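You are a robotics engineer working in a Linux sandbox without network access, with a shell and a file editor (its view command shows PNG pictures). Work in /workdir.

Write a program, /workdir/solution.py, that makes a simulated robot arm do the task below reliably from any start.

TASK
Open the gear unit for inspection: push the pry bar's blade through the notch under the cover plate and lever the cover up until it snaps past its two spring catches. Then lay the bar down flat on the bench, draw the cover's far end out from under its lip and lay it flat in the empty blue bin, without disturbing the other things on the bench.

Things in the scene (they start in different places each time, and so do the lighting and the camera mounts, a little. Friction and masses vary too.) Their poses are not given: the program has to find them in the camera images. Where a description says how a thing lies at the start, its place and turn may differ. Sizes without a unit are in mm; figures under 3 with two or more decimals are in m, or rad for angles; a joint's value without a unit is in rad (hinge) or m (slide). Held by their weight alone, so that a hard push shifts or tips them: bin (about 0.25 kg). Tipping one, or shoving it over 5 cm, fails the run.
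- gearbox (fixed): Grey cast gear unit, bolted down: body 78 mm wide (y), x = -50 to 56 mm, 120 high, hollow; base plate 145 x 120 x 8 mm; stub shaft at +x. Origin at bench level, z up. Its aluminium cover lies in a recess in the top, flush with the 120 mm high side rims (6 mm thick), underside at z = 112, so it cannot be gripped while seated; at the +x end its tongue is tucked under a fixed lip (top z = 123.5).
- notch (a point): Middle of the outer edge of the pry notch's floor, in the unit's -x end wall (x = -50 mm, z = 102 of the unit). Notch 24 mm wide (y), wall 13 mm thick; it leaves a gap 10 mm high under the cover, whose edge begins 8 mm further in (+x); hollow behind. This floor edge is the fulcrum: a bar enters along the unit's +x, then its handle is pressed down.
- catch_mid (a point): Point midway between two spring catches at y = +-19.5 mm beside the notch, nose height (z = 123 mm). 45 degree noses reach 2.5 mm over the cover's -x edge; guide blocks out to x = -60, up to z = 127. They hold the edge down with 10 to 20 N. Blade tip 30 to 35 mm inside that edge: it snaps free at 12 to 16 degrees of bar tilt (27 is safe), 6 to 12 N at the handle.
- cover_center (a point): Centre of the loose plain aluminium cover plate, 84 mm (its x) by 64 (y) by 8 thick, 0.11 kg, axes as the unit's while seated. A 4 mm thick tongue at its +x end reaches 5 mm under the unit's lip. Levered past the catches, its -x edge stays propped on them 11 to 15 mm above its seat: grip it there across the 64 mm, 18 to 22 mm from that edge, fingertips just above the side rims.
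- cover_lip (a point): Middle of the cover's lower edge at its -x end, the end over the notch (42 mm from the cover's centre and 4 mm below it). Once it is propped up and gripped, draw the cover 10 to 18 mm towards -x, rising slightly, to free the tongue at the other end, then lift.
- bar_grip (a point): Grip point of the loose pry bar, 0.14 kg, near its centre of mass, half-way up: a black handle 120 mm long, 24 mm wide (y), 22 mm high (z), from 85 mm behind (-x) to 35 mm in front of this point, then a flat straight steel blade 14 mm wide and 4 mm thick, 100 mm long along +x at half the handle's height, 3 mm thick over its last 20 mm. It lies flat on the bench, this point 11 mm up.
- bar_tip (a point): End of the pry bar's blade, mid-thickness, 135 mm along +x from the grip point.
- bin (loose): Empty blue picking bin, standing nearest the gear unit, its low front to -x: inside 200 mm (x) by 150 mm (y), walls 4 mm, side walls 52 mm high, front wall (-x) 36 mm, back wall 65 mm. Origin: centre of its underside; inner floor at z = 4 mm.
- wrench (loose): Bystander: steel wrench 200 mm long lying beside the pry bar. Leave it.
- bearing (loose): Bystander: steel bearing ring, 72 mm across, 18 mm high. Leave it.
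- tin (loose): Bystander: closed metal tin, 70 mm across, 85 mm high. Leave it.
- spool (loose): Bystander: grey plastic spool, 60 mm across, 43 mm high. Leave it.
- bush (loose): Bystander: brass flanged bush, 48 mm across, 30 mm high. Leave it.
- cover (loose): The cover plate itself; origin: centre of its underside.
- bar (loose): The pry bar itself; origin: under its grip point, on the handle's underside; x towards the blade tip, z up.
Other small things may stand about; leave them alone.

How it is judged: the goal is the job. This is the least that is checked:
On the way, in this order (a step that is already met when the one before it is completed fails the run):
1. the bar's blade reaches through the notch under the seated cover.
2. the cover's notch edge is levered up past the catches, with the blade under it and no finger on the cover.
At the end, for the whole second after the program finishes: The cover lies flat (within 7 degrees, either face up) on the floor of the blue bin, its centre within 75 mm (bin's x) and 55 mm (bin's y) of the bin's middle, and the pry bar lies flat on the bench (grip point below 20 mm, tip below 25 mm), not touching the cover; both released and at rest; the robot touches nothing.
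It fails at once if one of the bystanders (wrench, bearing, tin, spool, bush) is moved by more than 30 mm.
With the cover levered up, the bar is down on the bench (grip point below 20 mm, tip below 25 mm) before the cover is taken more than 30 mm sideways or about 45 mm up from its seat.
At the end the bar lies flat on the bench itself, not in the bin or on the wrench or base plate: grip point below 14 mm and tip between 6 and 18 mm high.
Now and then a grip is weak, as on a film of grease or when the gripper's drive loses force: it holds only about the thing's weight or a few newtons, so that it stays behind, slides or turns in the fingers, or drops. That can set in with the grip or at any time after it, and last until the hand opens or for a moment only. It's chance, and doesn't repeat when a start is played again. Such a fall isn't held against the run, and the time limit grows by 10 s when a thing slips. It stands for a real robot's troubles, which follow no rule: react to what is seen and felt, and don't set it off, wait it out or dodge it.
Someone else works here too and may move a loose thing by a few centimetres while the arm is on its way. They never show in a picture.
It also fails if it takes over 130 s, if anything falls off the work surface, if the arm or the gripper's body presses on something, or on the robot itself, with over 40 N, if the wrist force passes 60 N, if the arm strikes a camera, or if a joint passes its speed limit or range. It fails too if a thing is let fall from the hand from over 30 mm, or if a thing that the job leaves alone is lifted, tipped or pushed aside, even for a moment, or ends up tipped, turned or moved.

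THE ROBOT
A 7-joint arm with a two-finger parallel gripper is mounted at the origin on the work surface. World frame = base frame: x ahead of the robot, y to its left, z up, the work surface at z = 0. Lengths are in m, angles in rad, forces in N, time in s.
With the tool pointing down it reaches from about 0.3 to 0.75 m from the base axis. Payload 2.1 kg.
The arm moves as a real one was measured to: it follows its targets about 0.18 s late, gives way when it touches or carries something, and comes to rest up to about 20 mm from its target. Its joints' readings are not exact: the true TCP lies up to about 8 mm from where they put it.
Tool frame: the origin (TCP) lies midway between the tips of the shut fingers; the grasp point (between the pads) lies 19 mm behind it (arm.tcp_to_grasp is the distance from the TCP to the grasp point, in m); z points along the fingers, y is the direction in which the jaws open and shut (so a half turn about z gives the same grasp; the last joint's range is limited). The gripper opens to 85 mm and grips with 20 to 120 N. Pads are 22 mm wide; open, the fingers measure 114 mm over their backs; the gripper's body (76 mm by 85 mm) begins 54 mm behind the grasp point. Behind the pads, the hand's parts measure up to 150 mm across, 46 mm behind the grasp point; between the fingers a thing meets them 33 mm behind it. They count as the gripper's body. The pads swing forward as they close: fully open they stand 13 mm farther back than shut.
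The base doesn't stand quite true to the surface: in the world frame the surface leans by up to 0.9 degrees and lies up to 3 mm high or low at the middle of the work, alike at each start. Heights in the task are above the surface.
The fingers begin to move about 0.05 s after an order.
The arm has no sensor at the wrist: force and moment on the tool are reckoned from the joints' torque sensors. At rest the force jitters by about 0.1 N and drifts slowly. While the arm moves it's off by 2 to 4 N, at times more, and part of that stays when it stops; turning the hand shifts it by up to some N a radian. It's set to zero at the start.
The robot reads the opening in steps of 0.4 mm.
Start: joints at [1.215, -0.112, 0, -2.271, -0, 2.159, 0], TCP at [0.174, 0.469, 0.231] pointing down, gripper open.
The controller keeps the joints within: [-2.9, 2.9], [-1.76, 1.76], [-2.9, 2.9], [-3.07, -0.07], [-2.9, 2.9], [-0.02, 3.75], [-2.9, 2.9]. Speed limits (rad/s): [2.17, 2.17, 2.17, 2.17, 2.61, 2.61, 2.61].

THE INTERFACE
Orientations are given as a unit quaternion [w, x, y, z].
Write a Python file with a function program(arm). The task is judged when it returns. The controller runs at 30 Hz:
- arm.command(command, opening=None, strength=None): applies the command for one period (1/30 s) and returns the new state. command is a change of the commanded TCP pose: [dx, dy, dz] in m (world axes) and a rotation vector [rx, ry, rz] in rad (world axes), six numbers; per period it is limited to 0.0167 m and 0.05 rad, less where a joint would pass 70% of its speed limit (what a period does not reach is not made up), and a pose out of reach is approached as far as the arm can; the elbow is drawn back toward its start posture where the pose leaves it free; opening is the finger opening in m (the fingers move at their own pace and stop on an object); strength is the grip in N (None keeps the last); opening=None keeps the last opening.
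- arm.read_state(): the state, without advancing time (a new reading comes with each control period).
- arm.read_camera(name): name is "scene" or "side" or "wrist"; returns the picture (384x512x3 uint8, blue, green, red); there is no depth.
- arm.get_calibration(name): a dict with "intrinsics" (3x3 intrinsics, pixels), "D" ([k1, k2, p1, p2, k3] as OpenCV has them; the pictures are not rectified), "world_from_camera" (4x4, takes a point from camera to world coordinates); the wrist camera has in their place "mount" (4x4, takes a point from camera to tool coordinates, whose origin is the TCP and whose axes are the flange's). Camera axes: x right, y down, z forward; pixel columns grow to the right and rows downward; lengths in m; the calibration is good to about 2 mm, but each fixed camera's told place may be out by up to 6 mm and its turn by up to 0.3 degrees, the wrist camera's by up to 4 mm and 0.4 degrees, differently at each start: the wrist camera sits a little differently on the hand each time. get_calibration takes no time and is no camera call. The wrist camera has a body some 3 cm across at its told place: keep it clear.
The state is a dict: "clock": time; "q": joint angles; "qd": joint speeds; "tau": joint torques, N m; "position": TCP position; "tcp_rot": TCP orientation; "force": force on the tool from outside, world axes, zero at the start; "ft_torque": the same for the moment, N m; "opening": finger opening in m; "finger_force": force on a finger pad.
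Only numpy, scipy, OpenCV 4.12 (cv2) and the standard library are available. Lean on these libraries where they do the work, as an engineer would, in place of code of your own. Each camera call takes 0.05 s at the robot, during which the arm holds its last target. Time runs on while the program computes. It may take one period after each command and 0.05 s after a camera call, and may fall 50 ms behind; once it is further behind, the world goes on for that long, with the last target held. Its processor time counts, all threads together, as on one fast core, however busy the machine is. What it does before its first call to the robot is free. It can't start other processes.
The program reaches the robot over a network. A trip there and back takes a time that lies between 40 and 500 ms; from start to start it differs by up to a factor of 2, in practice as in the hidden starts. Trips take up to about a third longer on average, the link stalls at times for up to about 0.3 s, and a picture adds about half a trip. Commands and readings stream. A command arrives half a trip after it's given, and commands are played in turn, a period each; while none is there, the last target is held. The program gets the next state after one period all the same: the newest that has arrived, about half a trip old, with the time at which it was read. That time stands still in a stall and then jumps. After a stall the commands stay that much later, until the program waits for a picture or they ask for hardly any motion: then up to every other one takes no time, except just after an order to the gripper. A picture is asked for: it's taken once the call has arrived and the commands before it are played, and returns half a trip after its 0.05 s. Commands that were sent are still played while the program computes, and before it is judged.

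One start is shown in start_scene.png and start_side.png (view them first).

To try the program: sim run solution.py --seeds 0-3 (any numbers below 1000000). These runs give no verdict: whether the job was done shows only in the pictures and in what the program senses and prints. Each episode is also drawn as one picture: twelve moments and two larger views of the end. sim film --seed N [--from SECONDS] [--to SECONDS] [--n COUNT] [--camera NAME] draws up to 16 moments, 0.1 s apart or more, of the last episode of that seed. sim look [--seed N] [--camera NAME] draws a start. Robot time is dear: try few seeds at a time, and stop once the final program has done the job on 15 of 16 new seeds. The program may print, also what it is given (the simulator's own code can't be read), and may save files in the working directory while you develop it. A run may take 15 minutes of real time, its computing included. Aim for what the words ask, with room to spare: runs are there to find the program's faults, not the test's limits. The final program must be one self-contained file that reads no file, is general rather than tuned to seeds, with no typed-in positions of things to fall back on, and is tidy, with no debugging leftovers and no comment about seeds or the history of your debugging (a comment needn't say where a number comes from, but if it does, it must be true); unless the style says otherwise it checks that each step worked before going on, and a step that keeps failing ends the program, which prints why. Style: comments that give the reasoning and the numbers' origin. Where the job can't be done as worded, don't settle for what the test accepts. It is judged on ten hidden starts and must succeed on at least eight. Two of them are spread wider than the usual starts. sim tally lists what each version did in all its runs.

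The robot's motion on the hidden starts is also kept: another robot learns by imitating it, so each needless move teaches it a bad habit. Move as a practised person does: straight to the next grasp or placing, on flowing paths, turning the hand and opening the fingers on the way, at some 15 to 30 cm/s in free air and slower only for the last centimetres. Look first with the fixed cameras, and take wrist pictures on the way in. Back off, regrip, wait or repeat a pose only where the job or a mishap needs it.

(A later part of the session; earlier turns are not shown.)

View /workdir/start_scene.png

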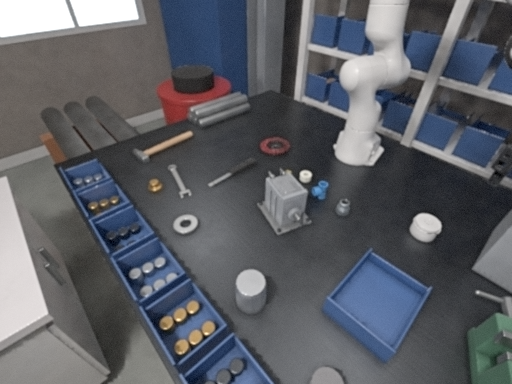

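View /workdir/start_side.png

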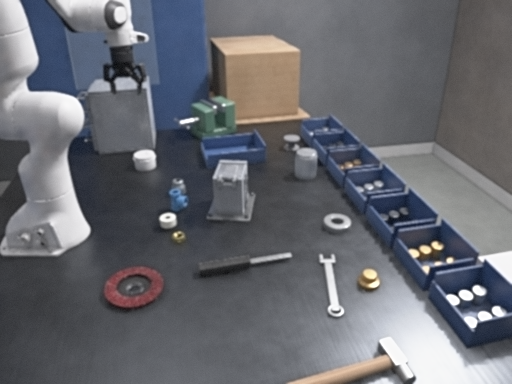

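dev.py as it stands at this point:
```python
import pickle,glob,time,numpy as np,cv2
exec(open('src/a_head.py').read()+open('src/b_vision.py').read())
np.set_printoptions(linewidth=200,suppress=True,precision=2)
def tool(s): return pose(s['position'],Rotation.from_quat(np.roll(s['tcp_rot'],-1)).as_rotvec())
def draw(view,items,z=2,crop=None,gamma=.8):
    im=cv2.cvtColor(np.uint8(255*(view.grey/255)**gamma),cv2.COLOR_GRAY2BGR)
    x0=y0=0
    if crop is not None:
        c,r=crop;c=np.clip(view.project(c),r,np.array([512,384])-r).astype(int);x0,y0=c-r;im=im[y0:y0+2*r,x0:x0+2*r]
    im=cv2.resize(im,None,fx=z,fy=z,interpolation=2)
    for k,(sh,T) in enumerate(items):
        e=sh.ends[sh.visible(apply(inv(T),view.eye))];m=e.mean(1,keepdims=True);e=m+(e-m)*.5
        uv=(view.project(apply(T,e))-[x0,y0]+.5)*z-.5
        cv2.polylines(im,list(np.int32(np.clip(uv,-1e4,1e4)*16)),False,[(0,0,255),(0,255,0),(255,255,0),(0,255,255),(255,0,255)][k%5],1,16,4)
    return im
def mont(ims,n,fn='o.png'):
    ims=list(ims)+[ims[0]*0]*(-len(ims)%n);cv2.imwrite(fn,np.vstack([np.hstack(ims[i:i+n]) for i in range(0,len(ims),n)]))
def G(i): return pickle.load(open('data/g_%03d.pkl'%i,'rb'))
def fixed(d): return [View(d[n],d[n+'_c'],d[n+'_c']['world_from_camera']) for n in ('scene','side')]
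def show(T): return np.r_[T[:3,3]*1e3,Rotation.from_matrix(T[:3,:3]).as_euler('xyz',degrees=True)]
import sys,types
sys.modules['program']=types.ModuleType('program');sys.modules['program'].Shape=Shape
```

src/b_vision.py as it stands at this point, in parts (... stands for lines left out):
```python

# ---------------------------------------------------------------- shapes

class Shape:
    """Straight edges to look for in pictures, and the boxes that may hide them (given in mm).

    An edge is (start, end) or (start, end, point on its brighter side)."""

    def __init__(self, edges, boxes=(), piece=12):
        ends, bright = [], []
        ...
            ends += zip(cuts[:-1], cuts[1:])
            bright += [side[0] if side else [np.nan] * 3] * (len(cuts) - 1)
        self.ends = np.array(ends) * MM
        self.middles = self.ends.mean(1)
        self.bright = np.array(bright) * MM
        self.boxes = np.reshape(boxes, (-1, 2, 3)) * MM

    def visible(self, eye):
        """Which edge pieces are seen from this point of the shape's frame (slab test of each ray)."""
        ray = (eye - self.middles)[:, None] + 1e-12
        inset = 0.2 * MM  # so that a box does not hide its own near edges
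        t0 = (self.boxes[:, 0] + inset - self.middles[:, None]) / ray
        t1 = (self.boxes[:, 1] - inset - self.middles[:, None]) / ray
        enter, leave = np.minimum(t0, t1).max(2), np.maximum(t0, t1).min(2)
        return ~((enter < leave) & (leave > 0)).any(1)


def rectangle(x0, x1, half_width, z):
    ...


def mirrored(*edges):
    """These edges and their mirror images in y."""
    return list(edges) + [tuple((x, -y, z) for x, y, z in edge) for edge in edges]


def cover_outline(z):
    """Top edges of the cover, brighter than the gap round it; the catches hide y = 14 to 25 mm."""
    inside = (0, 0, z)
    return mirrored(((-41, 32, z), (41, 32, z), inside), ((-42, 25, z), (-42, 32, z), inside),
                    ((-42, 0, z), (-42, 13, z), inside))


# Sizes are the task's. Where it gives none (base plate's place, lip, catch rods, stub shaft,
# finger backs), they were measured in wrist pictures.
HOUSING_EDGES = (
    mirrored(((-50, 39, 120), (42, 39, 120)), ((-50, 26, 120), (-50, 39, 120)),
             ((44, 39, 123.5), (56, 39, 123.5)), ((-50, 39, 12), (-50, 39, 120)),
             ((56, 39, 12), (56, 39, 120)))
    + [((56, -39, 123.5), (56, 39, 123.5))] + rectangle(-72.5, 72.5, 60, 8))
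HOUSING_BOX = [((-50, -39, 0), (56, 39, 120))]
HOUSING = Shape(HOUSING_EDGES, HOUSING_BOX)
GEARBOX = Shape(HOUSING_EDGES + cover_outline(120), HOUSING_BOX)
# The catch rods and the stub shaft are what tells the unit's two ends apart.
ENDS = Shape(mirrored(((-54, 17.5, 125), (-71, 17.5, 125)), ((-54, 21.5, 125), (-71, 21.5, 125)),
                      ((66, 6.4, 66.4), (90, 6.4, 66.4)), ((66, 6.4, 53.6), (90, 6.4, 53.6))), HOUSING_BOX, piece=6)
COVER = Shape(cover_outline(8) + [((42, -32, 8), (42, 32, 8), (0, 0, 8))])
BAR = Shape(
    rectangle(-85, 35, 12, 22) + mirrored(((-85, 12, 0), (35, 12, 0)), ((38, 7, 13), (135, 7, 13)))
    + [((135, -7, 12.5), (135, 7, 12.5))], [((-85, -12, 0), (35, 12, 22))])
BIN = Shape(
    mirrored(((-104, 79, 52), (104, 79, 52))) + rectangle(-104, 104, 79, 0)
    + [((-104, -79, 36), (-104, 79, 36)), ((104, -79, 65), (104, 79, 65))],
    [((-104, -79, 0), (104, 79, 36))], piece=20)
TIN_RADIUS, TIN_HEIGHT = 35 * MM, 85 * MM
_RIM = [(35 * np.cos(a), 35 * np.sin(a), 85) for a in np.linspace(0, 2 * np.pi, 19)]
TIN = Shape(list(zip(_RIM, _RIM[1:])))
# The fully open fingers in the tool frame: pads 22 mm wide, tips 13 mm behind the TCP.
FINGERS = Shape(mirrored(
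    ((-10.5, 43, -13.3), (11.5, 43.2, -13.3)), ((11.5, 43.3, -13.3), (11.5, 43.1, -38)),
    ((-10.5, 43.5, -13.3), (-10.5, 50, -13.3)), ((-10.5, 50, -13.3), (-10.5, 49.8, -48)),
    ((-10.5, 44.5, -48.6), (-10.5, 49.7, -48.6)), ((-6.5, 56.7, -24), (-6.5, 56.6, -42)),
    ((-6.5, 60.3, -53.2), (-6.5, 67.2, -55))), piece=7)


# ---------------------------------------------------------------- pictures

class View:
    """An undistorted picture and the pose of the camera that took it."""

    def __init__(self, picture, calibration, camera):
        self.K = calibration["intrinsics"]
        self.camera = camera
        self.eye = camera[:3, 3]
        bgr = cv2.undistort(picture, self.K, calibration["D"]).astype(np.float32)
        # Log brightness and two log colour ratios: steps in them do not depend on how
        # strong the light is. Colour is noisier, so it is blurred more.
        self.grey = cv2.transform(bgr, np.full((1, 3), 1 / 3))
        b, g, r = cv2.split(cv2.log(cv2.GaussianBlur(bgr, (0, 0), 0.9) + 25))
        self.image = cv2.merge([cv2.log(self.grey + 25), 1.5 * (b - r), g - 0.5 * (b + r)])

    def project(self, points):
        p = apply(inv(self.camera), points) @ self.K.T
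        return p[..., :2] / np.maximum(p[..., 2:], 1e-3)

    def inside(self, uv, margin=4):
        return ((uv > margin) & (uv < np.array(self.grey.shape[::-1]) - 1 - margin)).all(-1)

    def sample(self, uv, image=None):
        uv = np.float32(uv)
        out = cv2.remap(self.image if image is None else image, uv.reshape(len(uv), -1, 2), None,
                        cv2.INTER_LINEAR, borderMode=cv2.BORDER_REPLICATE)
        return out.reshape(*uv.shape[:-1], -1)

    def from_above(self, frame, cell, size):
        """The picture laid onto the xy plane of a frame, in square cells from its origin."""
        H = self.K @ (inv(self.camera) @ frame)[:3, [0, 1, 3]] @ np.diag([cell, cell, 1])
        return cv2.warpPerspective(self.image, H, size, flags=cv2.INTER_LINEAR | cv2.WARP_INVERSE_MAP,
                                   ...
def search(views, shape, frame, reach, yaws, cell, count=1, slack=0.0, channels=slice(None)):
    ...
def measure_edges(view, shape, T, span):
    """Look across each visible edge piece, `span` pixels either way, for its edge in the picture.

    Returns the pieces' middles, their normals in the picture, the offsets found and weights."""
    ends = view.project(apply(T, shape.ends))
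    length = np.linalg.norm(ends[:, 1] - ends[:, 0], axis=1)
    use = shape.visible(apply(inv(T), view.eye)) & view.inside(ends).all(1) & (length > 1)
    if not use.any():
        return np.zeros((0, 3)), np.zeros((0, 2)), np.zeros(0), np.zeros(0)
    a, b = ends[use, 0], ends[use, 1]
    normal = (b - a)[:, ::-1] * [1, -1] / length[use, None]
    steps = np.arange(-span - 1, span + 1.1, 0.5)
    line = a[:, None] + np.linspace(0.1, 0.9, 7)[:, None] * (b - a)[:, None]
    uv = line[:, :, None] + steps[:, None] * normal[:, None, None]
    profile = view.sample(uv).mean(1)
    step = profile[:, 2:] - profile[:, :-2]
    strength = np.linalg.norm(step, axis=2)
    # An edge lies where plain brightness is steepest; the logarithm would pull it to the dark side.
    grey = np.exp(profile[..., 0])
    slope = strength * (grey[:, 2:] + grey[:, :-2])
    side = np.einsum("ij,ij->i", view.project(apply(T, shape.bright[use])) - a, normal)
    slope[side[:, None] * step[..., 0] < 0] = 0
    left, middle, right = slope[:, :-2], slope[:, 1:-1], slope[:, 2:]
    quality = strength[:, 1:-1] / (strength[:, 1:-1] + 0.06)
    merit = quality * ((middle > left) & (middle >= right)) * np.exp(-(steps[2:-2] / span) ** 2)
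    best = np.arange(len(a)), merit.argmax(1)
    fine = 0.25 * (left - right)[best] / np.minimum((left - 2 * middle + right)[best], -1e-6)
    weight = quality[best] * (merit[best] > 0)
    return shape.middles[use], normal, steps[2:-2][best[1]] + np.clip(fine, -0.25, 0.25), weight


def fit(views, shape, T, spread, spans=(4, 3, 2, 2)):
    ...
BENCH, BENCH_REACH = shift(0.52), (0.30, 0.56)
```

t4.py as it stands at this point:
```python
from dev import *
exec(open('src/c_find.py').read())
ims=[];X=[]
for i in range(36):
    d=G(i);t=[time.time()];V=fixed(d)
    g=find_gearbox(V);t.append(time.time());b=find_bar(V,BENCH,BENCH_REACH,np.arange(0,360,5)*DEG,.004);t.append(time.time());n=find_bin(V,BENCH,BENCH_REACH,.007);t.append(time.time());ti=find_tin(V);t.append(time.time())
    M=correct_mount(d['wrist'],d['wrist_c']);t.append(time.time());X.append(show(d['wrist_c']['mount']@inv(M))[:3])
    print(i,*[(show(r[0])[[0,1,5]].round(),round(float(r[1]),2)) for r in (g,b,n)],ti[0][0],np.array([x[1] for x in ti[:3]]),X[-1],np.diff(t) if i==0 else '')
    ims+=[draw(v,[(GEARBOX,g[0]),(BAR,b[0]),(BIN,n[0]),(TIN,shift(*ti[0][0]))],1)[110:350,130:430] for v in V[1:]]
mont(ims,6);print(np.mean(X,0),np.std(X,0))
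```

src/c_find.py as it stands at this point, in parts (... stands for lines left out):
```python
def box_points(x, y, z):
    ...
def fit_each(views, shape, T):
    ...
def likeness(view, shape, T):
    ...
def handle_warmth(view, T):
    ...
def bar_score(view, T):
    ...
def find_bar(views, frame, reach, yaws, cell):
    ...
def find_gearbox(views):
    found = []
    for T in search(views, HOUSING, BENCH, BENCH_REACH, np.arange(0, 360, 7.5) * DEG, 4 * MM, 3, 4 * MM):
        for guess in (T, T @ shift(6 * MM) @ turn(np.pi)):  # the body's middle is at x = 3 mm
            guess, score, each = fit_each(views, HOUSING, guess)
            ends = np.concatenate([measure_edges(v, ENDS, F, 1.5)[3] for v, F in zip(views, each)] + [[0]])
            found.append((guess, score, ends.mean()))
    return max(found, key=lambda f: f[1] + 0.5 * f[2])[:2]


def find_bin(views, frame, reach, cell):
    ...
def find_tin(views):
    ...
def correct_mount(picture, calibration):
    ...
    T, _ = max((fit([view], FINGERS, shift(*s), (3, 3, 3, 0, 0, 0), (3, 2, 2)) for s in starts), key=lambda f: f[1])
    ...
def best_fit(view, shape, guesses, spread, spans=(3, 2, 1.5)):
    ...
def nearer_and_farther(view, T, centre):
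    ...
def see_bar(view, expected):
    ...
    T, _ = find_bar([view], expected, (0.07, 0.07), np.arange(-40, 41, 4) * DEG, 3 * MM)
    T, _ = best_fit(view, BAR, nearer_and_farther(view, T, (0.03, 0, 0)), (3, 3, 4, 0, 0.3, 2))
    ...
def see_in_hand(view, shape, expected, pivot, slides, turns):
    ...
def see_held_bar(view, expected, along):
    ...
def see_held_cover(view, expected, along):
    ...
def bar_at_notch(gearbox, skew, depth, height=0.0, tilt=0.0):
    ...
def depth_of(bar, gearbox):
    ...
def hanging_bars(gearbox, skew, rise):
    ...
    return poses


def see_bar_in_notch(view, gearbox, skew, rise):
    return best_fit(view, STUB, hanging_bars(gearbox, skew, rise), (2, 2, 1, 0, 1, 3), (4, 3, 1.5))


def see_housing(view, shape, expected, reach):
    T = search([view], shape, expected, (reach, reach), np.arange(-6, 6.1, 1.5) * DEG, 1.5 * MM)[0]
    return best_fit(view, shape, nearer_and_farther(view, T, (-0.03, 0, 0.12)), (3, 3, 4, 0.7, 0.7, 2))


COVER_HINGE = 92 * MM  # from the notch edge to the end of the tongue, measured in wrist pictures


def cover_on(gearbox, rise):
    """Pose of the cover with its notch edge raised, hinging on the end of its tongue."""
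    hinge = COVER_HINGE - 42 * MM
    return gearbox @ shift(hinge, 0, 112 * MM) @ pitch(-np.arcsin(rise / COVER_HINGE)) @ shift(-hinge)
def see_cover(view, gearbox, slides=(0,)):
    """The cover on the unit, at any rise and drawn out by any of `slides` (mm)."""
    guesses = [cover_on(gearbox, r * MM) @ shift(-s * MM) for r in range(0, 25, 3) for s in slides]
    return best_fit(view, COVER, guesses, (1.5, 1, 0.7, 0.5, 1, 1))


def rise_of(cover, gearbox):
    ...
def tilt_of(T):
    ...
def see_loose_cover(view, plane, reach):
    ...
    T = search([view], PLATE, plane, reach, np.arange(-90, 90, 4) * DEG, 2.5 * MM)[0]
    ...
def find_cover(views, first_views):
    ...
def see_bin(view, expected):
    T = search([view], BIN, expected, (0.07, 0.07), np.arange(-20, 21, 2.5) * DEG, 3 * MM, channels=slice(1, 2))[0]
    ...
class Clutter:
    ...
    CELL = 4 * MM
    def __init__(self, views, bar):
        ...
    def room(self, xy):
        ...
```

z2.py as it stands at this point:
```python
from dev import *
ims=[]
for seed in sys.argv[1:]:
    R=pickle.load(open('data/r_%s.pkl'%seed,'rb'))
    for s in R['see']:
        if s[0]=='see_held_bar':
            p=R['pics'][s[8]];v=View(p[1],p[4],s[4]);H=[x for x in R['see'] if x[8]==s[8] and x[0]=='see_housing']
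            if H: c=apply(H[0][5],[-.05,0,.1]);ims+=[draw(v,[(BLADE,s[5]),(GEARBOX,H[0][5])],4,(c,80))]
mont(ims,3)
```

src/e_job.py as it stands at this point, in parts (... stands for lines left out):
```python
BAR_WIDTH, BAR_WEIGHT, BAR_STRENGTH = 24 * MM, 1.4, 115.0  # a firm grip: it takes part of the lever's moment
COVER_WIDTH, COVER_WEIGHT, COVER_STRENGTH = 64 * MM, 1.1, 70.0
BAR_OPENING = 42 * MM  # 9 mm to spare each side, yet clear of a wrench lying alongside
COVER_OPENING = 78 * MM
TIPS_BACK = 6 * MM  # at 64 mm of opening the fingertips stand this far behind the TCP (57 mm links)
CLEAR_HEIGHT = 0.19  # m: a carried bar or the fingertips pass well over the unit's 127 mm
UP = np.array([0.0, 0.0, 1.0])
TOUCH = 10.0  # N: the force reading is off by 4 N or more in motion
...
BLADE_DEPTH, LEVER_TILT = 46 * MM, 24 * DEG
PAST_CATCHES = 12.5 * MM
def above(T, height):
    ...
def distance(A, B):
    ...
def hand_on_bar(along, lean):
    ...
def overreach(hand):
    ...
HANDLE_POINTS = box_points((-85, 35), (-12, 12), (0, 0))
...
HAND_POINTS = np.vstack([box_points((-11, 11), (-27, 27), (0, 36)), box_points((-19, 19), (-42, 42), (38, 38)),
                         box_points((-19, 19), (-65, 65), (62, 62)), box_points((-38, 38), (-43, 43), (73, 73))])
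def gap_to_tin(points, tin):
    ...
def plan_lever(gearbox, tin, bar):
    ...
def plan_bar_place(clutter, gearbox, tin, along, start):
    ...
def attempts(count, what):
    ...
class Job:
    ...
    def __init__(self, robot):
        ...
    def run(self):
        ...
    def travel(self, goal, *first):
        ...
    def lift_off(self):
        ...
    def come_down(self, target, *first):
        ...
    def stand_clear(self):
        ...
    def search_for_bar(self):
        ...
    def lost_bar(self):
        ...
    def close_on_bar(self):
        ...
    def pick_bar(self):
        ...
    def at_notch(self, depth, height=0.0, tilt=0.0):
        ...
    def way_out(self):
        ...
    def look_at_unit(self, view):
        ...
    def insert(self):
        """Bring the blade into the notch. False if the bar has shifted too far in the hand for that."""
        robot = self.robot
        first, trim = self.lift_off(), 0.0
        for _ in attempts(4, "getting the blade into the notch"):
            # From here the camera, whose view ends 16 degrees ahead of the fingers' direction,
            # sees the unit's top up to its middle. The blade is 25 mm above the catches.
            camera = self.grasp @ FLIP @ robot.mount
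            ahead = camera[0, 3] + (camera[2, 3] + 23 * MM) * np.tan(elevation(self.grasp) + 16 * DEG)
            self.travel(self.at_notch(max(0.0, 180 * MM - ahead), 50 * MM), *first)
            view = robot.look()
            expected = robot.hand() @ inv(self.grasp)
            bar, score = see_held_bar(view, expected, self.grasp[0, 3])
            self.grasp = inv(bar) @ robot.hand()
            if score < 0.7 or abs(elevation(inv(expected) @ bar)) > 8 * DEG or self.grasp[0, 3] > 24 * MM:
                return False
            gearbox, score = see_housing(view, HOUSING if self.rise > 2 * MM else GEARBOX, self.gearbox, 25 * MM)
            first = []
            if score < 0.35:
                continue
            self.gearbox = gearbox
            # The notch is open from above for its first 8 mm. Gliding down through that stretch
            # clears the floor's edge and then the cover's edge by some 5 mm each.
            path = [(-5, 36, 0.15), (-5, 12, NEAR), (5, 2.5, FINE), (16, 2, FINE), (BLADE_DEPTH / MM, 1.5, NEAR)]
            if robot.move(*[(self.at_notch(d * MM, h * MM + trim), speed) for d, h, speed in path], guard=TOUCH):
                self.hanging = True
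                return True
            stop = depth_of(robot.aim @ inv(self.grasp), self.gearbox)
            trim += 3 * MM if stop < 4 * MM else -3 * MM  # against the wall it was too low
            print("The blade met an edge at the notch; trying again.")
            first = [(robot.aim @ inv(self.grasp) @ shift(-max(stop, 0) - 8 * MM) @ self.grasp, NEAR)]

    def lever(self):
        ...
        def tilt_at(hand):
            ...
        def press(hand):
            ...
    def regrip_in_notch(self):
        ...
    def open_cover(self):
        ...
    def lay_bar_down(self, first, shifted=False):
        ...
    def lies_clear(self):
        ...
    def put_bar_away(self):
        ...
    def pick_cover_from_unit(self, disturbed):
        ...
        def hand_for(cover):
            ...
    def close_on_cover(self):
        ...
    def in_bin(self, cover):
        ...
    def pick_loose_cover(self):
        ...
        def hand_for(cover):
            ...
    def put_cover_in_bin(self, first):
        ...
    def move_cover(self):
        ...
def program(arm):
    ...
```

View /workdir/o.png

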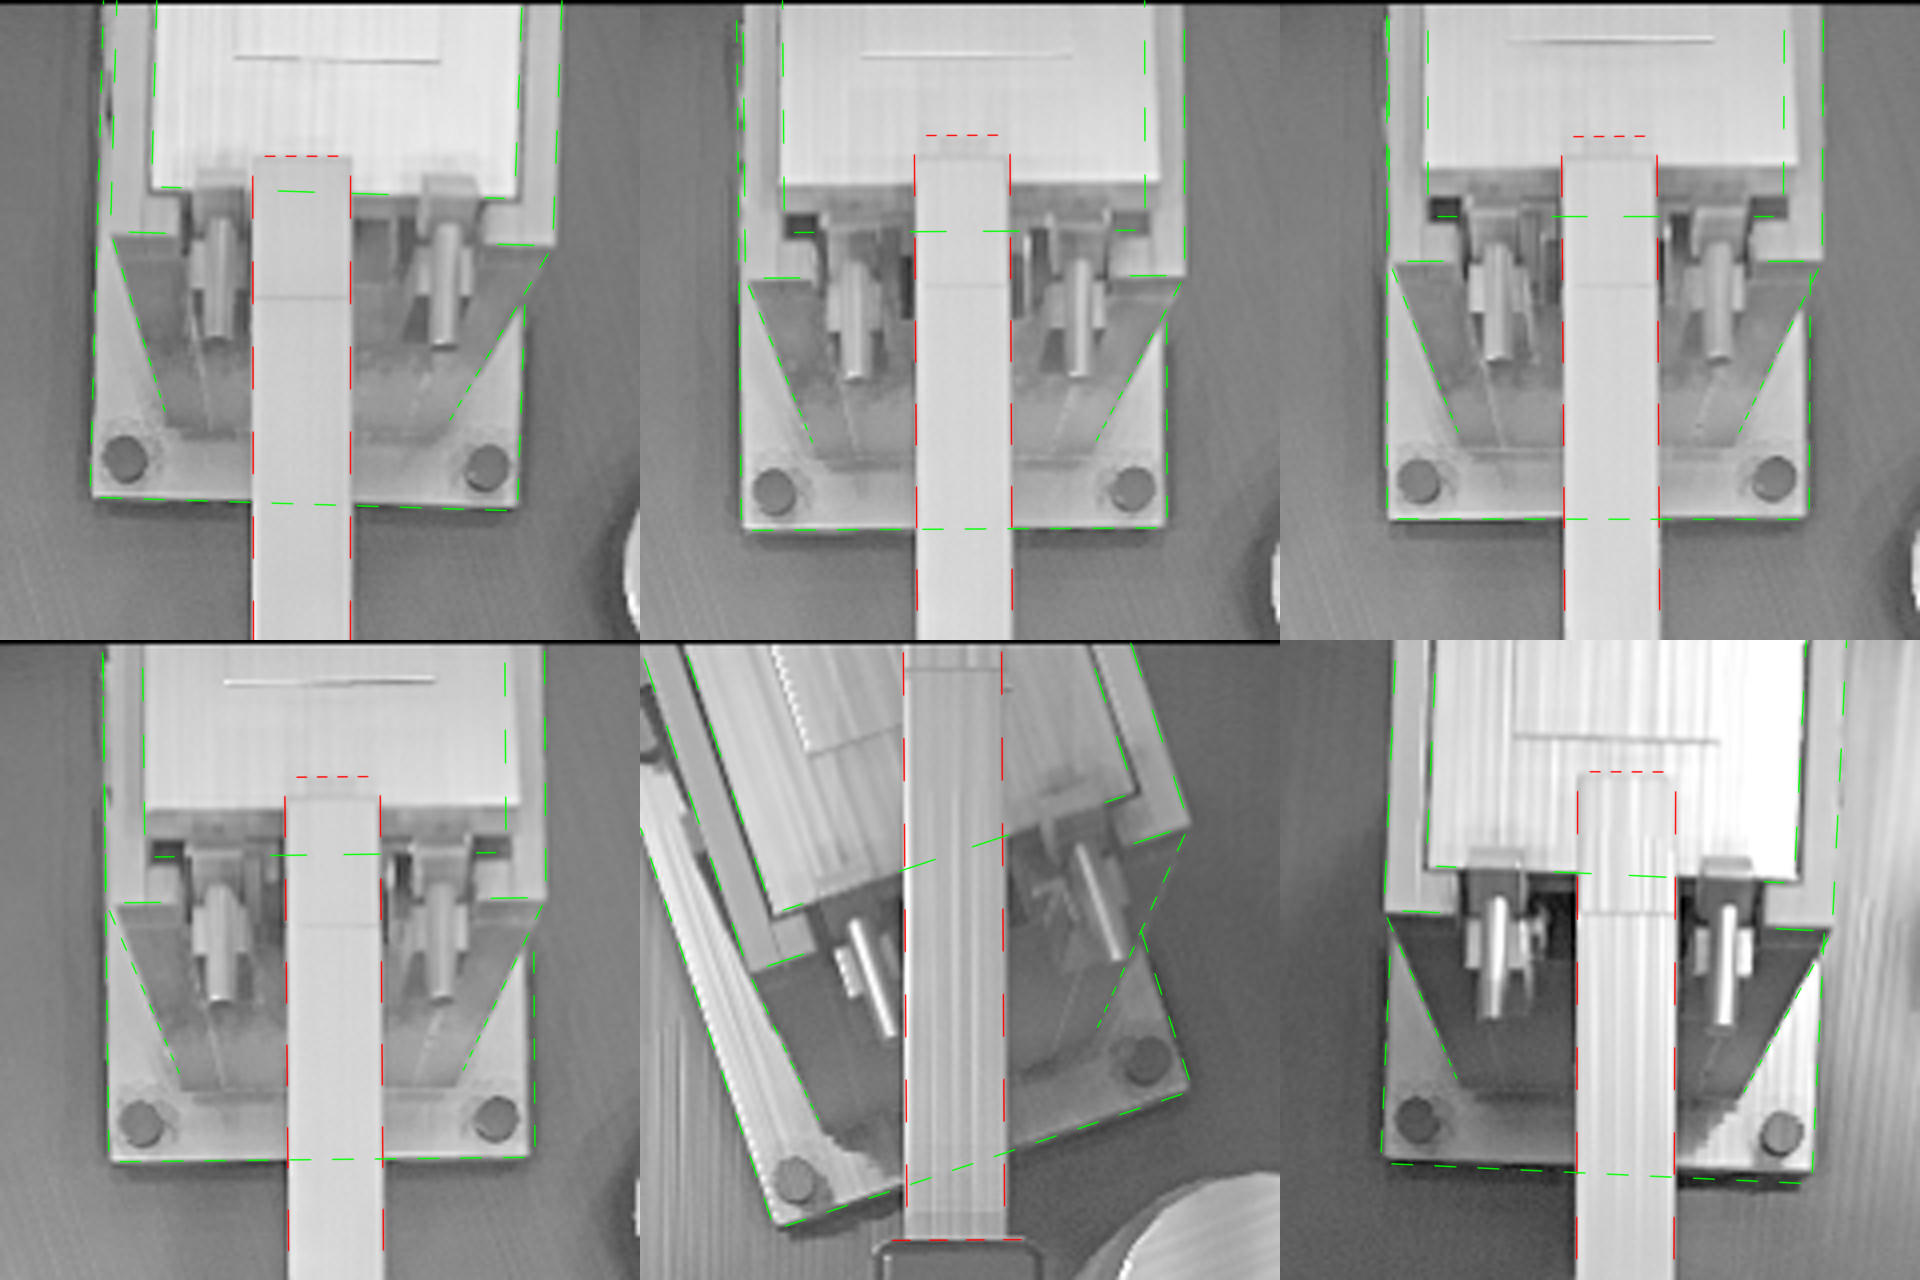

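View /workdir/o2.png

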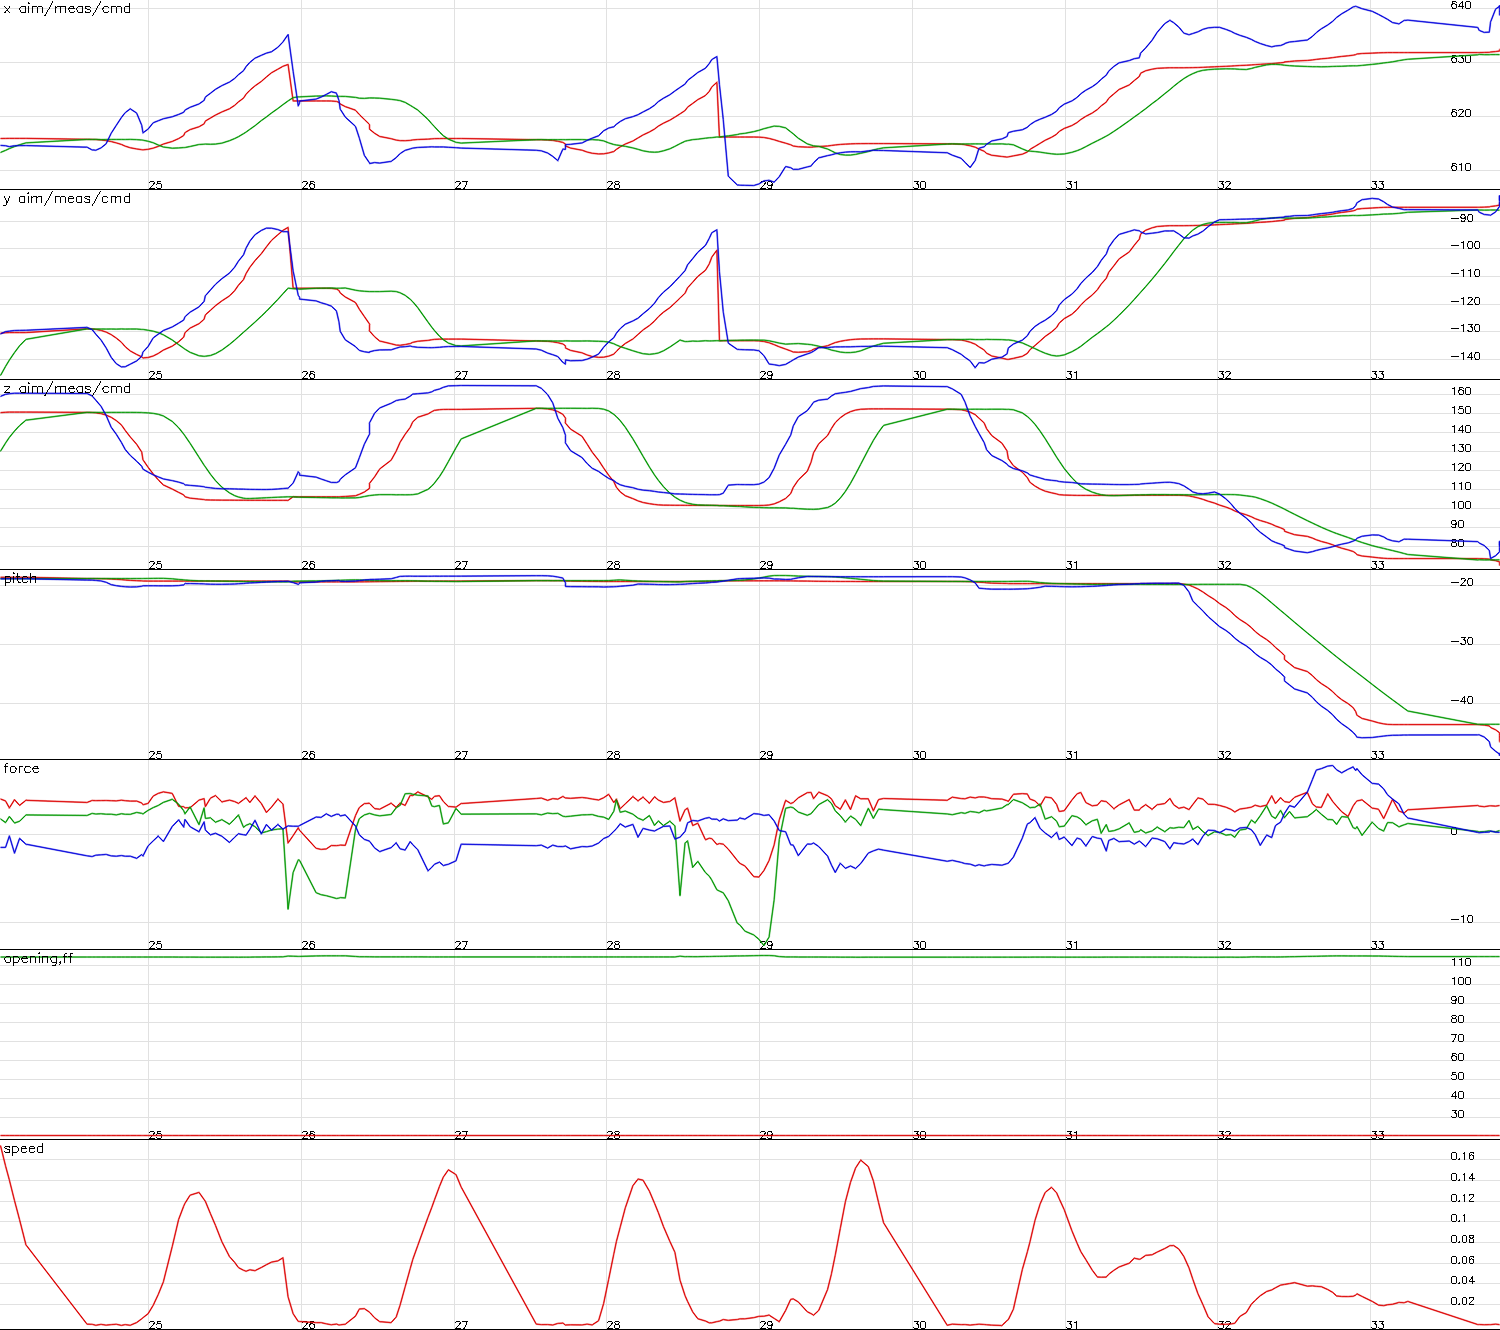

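```bash
cd /workdir; python3 - <<'E'
s=open('src/b_vision.py').read()
a=s.index("class Shape");b=s.index("    def visible")
s=s[:a]+'''def cut(edges, piece):
    """Edges, each (start, end), in pieces of about this length. Each piece is one measurement."""
    pieces = []
    for a, b in edges:
        points = np.linspace(a, b, max(1, round(np.linalg.norm(np.subtract(a, b)) / piece)) + 1)
        pieces += zip(points[:-1], points[1:])
    return pieces


class Shape:
    """Edge pieces to look for in pictures, and the boxes that may hide them (all given in mm).

    `contrasts` are groups of (brighter point, darker point); a group counts as its weakest pair."""

    def __init__(self, pieces, boxes=(), contrasts=()):
        self.ends = np.array(pieces) * MM
        self.middles = self.ends.mean(1)
        self.boxes = np.reshape(boxes, (-1, 2, 3)) * MM
        self.contrasts = [np.array(group) * MM for group in contrasts]

'''+s[b:]
a=s.index("def cover_outline");b=s.index("# ---------------------------------------------------------------- pictures")
s=s[:a]+'''# Sizes are the task's. Where it gives none (base plate's place, lip, catch rods, stub shaft,
# fingers), they were measured in wrist pictures.
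BODY = [((-50, -39, 0), (56, 39, 120))]
RIMS = mirrored(((-50, 39, 120), (42, 39, 120)), ((44, 39, 123.5), (56, 39, 123.5)), ((56, 0, 123.5), (56, 39, 123.5)))
RIM_ENDS = mirrored(((-50, 26, 120), (-50, 39, 120)))
CORNERS = mirrored(((-50, 39, 12), (-50, 39, 120)), ((56, 39, 12), (56, 39, 120)))
BASE_PLATE = rectangle(-72.5, 72.5, 60, 8)
RODS = mirrored(((-54, 17.4, 125), (-70, 17.4, 125)), ((-54, 21.6, 125), (-70, 21.6, 125)))
SHAFT = mirrored(((66, 6.4, 66.4), (90, 6.4, 66.4)), ((66, 6.4, 53.6), (90, 6.4, 53.6)))
# From afar; the rods and the shaft are what tells the unit's two ends apart.
UNIT = Shape(cut(RIMS + RIM_ENDS + CORNERS + BASE_PLATE, 12), BODY)
UNIT_ENDS = Shape(cut(RODS + SHAFT, 6), BODY)
# From close by, with most of the pieces round the notch; without the cover, and with it seated.
HOUSING_PIECES = (cut(RIMS, 10) + cut(RIM_ENDS + mirrored(((-49, 33, 120), (-43, 33, 120))), 3) + cut(RODS, 6)
                  + cut(CORNERS, 25) + cut(BASE_PLATE, 20))
HOUSING = Shape(HOUSING_PIECES, BODY)
CLOSED_UNIT = Shape(HOUSING_PIECES + cut(mirrored(
    ((-41, 32, 120), (41, 32, 120)), ((-42, 25, 120), (-42, 32, 120)), ((-42, 8, 120), (-42, 14, 120))), 7), BODY)
# Both edges of the cover's end face, so that the one is not taken for the other.
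COVER = Shape(cut(rectangle(-42, 42, 32, 8) + [((-42, -32, 0), (-42, 32, 0))], 8)
              + cut(mirrored(((-42, 32, 0), (-42, 32, 8))), 4), [((-42, -32, 0), (42, 32, 8))])
# The cover away from the unit: a bright plate, whichever way up.
PLATE = Shape(cut(rectangle(-42, 42, 32, 8), 12), contrasts=[
    [((x * 34, y * 24, 8), (x * 34, y * 42, 8)), ((x * 34, y * 24, 8), (x * 60, y * 24, 8))]
    for x in (-1, 1) for y in (-1, 1)])

# The bar's few cross edges alone fix its place lengthwise, so they are cut finely.
SHOULDER = cut([((35, -10, 22), (35, 10, 22))], 5)
BLADE_PIECES = SHOULDER + cut(mirrored(((38, 7, 13), (135, 7, 13))), 12) + cut([((135, -6, 12.5), (135, 6, 12.5))], 3)
HANDLE = [((-85, -12, 0), (35, 12, 22))]
BAR = Shape(
    BLADE_PIECES + cut(mirrored(((-85, 12, 22), (35, 12, 22)), ((-85, 12, 0), (35, 12, 0))), 12)
    + cut([((-85, -10, 22), (-85, 10, 22))], 5), HANDLE,
    # The handle can match the bench, but the blade is a bright strip with two ends.
    [[((x, 0, 13), (x, y, 13)) for y in (-18, 18)] for x in (55, 85, 115)]
    + [[((46, 0, 13), (x, y, 13)) for x, y in ((22, 0), (15, -9), (15, 9), (0, 0))],
       [((70, 0, 13), (x, 0, 13)) for x in (-20, -45, -70)],
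       [((125, 0, 13), (x, y, 13)) for x, y in ((148, 0), (146, -14), (146, 14))]])
# What the wrist camera sees of a held bar, and of one whose tip is under the cover.
SHOULDER_CONTRAST = [[((42, 0, 13), (28, 0, 22))]]
BLADE = Shape(BLADE_PIECES, HANDLE, SHOULDER_CONTRAST)
STUB = Shape(SHOULDER + cut(mirrored(((38, 7, 13), (80, 7, 13))), 10), HANDLE, SHOULDER_CONTRAST)

BIN = Shape(cut(mirrored(((-104, 79, 52), (104, 79, 52))) + rectangle(-104, 104, 79, 0)
                + [((-104, -79, 36), (-104, 79, 36)), ((104, -79, 65), (104, 79, 65))], 20),
            [((-104, -79, 0), (104, 79, 36))])
TIN_RADIUS, TIN_HEIGHT = 35 * MM, 85 * MM
TIN_RIM = [(35 * np.cos(a), 35 * np.sin(a), 85) for a in np.linspace(0, 2 * np.pi, 19)]
TIN = Shape(list(zip(TIN_RIM, TIN_RIM[1:])))
TIN_SIDES = Shape(cut(mirrored(((0, 35, 5), (0, 35, 80))), 12))  # as seen along x
# The fully open fingers in the tool frame: pads 22 mm wide, tips 13 mm behind the TCP.
FINGERS = Shape(cut(mirrored(
    ((-10.5, 43, -13.3), (11.5, 43.2, -13.3)), ((11.5, 43.3, -13.3), (11.5, 43.1, -38)),
    ((-10.5, 43.5, -13.3), (-10.5, 50, -13.3)), ((-10.5, 50, -13.3), (-10.5, 49.8, -48)),
    ((-10.5, 44.5, -48.6), (-10.5, 49.7, -48.6)), ((-6.5, 56.7, -24), (-6.5, 56.6, -42)),
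    ((-6.5, 60.3, -53.2), (-6.5, 67.2, -55))), 7))


'''+s[b:]
s=s.replace('''    side = np.einsum("ij,ij->i", view.project(apply(T, shape.bright[use])) - a, normal)
    slope[side[:, None] * step[..., 0] < 0] = 0
''','').replace('''    step = profile[:, 2:] - profile[:, :-2]
    strength = np.linalg.norm(step, axis=2)''','''    strength = np.linalg.norm(profile[:, 2:] - profile[:, :-2], axis=2)''')
open('src/b_vision.py','w').write(s)
s=open('src/c_find.py').read()
s=s.replace("views, HOUSING","views, UNIT").replace("v, ENDS","v, UNIT_ENDS")
a=s.index("def see_housing");b=s.index("COVER_HINGE = ")
s=s[:a]+'''def see_housing(view, shape, expected, reach):
    # Starting upright each time keeps the weakly seen tilt from adding up over several looks.
    T = search([view], shape, level(expected), (reach, reach), np.arange(-4.5, 5, 1.5) * DEG, 1.2 * MM)[0]
    return best_fit(view, shape, nearer_and_farther(view, T, (-0.05, 0, 0.12)), (3, 3, 4, 0.6, 0.6, 2), (3, 2, 1.5, 1.5))


'''+s[b:]
s=s.replace("for r in range(0, 25, 3) for s","for r in range(0, 25, 2) for s")
open('src/c_find.py','w').write(s)
E
sed -i 's/else GEARBOX/else CLOSED_UNIT/' src/e_job.py; sed -i 's/GEARBOX/CLOSED_UNIT/' z2.py t4.py
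cat > t6.py <<'E'
from dev import *
exec(open('src/c_find.py').read())
ims=[]
for seed in sys.argv[1:]:
    R=pickle.load(open('data/r_%s.pkl'%seed,'rb'));first=True
    for s in R['see']:
        if s[0]=='see_housing':
            p=R['pics'][s[8]];v=View(p[1],p[4],s[4])
            H,sc=see_housing(v,CLOSED_UNIT if first else HOUSING,s[7][0],.025 if first else .01);first=False;C,cs=see_cover(v,H)
            print(seed,'%.1f'%p[3]['clock'],apply(H,[-.05,0,.102])*1e3,show(H)[3:],'%.2f'%sc,'rise %.1f %.2f'%(rise_of(C,H)*1e3,cs),show(inv(H)@C)[:2])
            ims.append(draw(v,[(COVER,C),(HOUSING,H)],2.4,(apply(H,[-.05,0,.1]),100)))
mont(ims[:16],4)
E
python3 t6.py 1 2 3 4
```

View /workdir/o.png

```text
1 11.6 [659.73 106.05 103.38] [ -0.07  -0.05 108.97] 0.62 rise 6.1 0.52 [ 0.78 -0.  ]
1 15.4 [659.33 109.54 103.86] [ -0.11  -0.06 109.61] 0.59 rise 14.1 0.64 [0.65 0.11]
1 15.8 [657.72 111.76 100.94] [  0.08   0.1  108.7 ] 0.53 rise 14.2 0.64 [ 0.86 -0.09]
2 10.2 [538.59 -32.13 103.24] [-0.11  0.07 71.84] 0.65 rise -0.1 0.65 [0.1  0.07]
2 13.7 [538.29 -29.62 103.39] [ 0.19  0.17 72.22] 0.63 rise 15.3 0.69 [ 0.64 -0.55]
3 11.0 [560.79   3.54 104.11] [-0.01  0.08 92.89] 0.68 rise -0.1 0.59 [ 0.12 -0.16]
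3 14.7 [560.38   5.19 104.65] [ 0.16  0.28 93.44] 0.69 rise 13.9 0.58 [-0.05  0.12]
4 11.1 [654.62 -15.89 102.19] [-0.23 -0.19 71.73] 0.58 rise 6.1 0.48 [ 0.88 -0.21]
4 14.6 [654.06 -14.21 103.96] [-0.13  0.1  72.19] 0.58 rise 12.2 0.53 [ 1.37 -0.17]
4 15.0 [653.63 -12.6  102.62] [-0.15 -0.41 71.65] 0.54 rise 12.5 0.55 [ 1.21 -0.58]
4 24.5 [654.28 -16.31 102.59] [-0.21 -0.12 71.76] 0.53 rise 12.0 0.50 [ 1.12 -0.32]
4 27.5 [653.98 -16.6  104.01] [-0.26 -0.09 71.82] 0.55 rise 12.1 0.48 [0.97 0.  ]
4 30.2 [654.2  -16.41 103.6 ] [-0.25  0.05 71.62] 0.55 rise 12.0 0.50 [ 1.06 -0.14]
4 33.7 [654.44 -12.06 103.77] [-0.1  -0.08 72.05] 0.54 rise 15.7 0.56 [ 0.32 -0.59]
4 34.8 [653.51 -13.97 103.84] [-0.13  0.09 72.  ] 0.57 rise 16.8 0.56 [ 1.83 -0.88]
```

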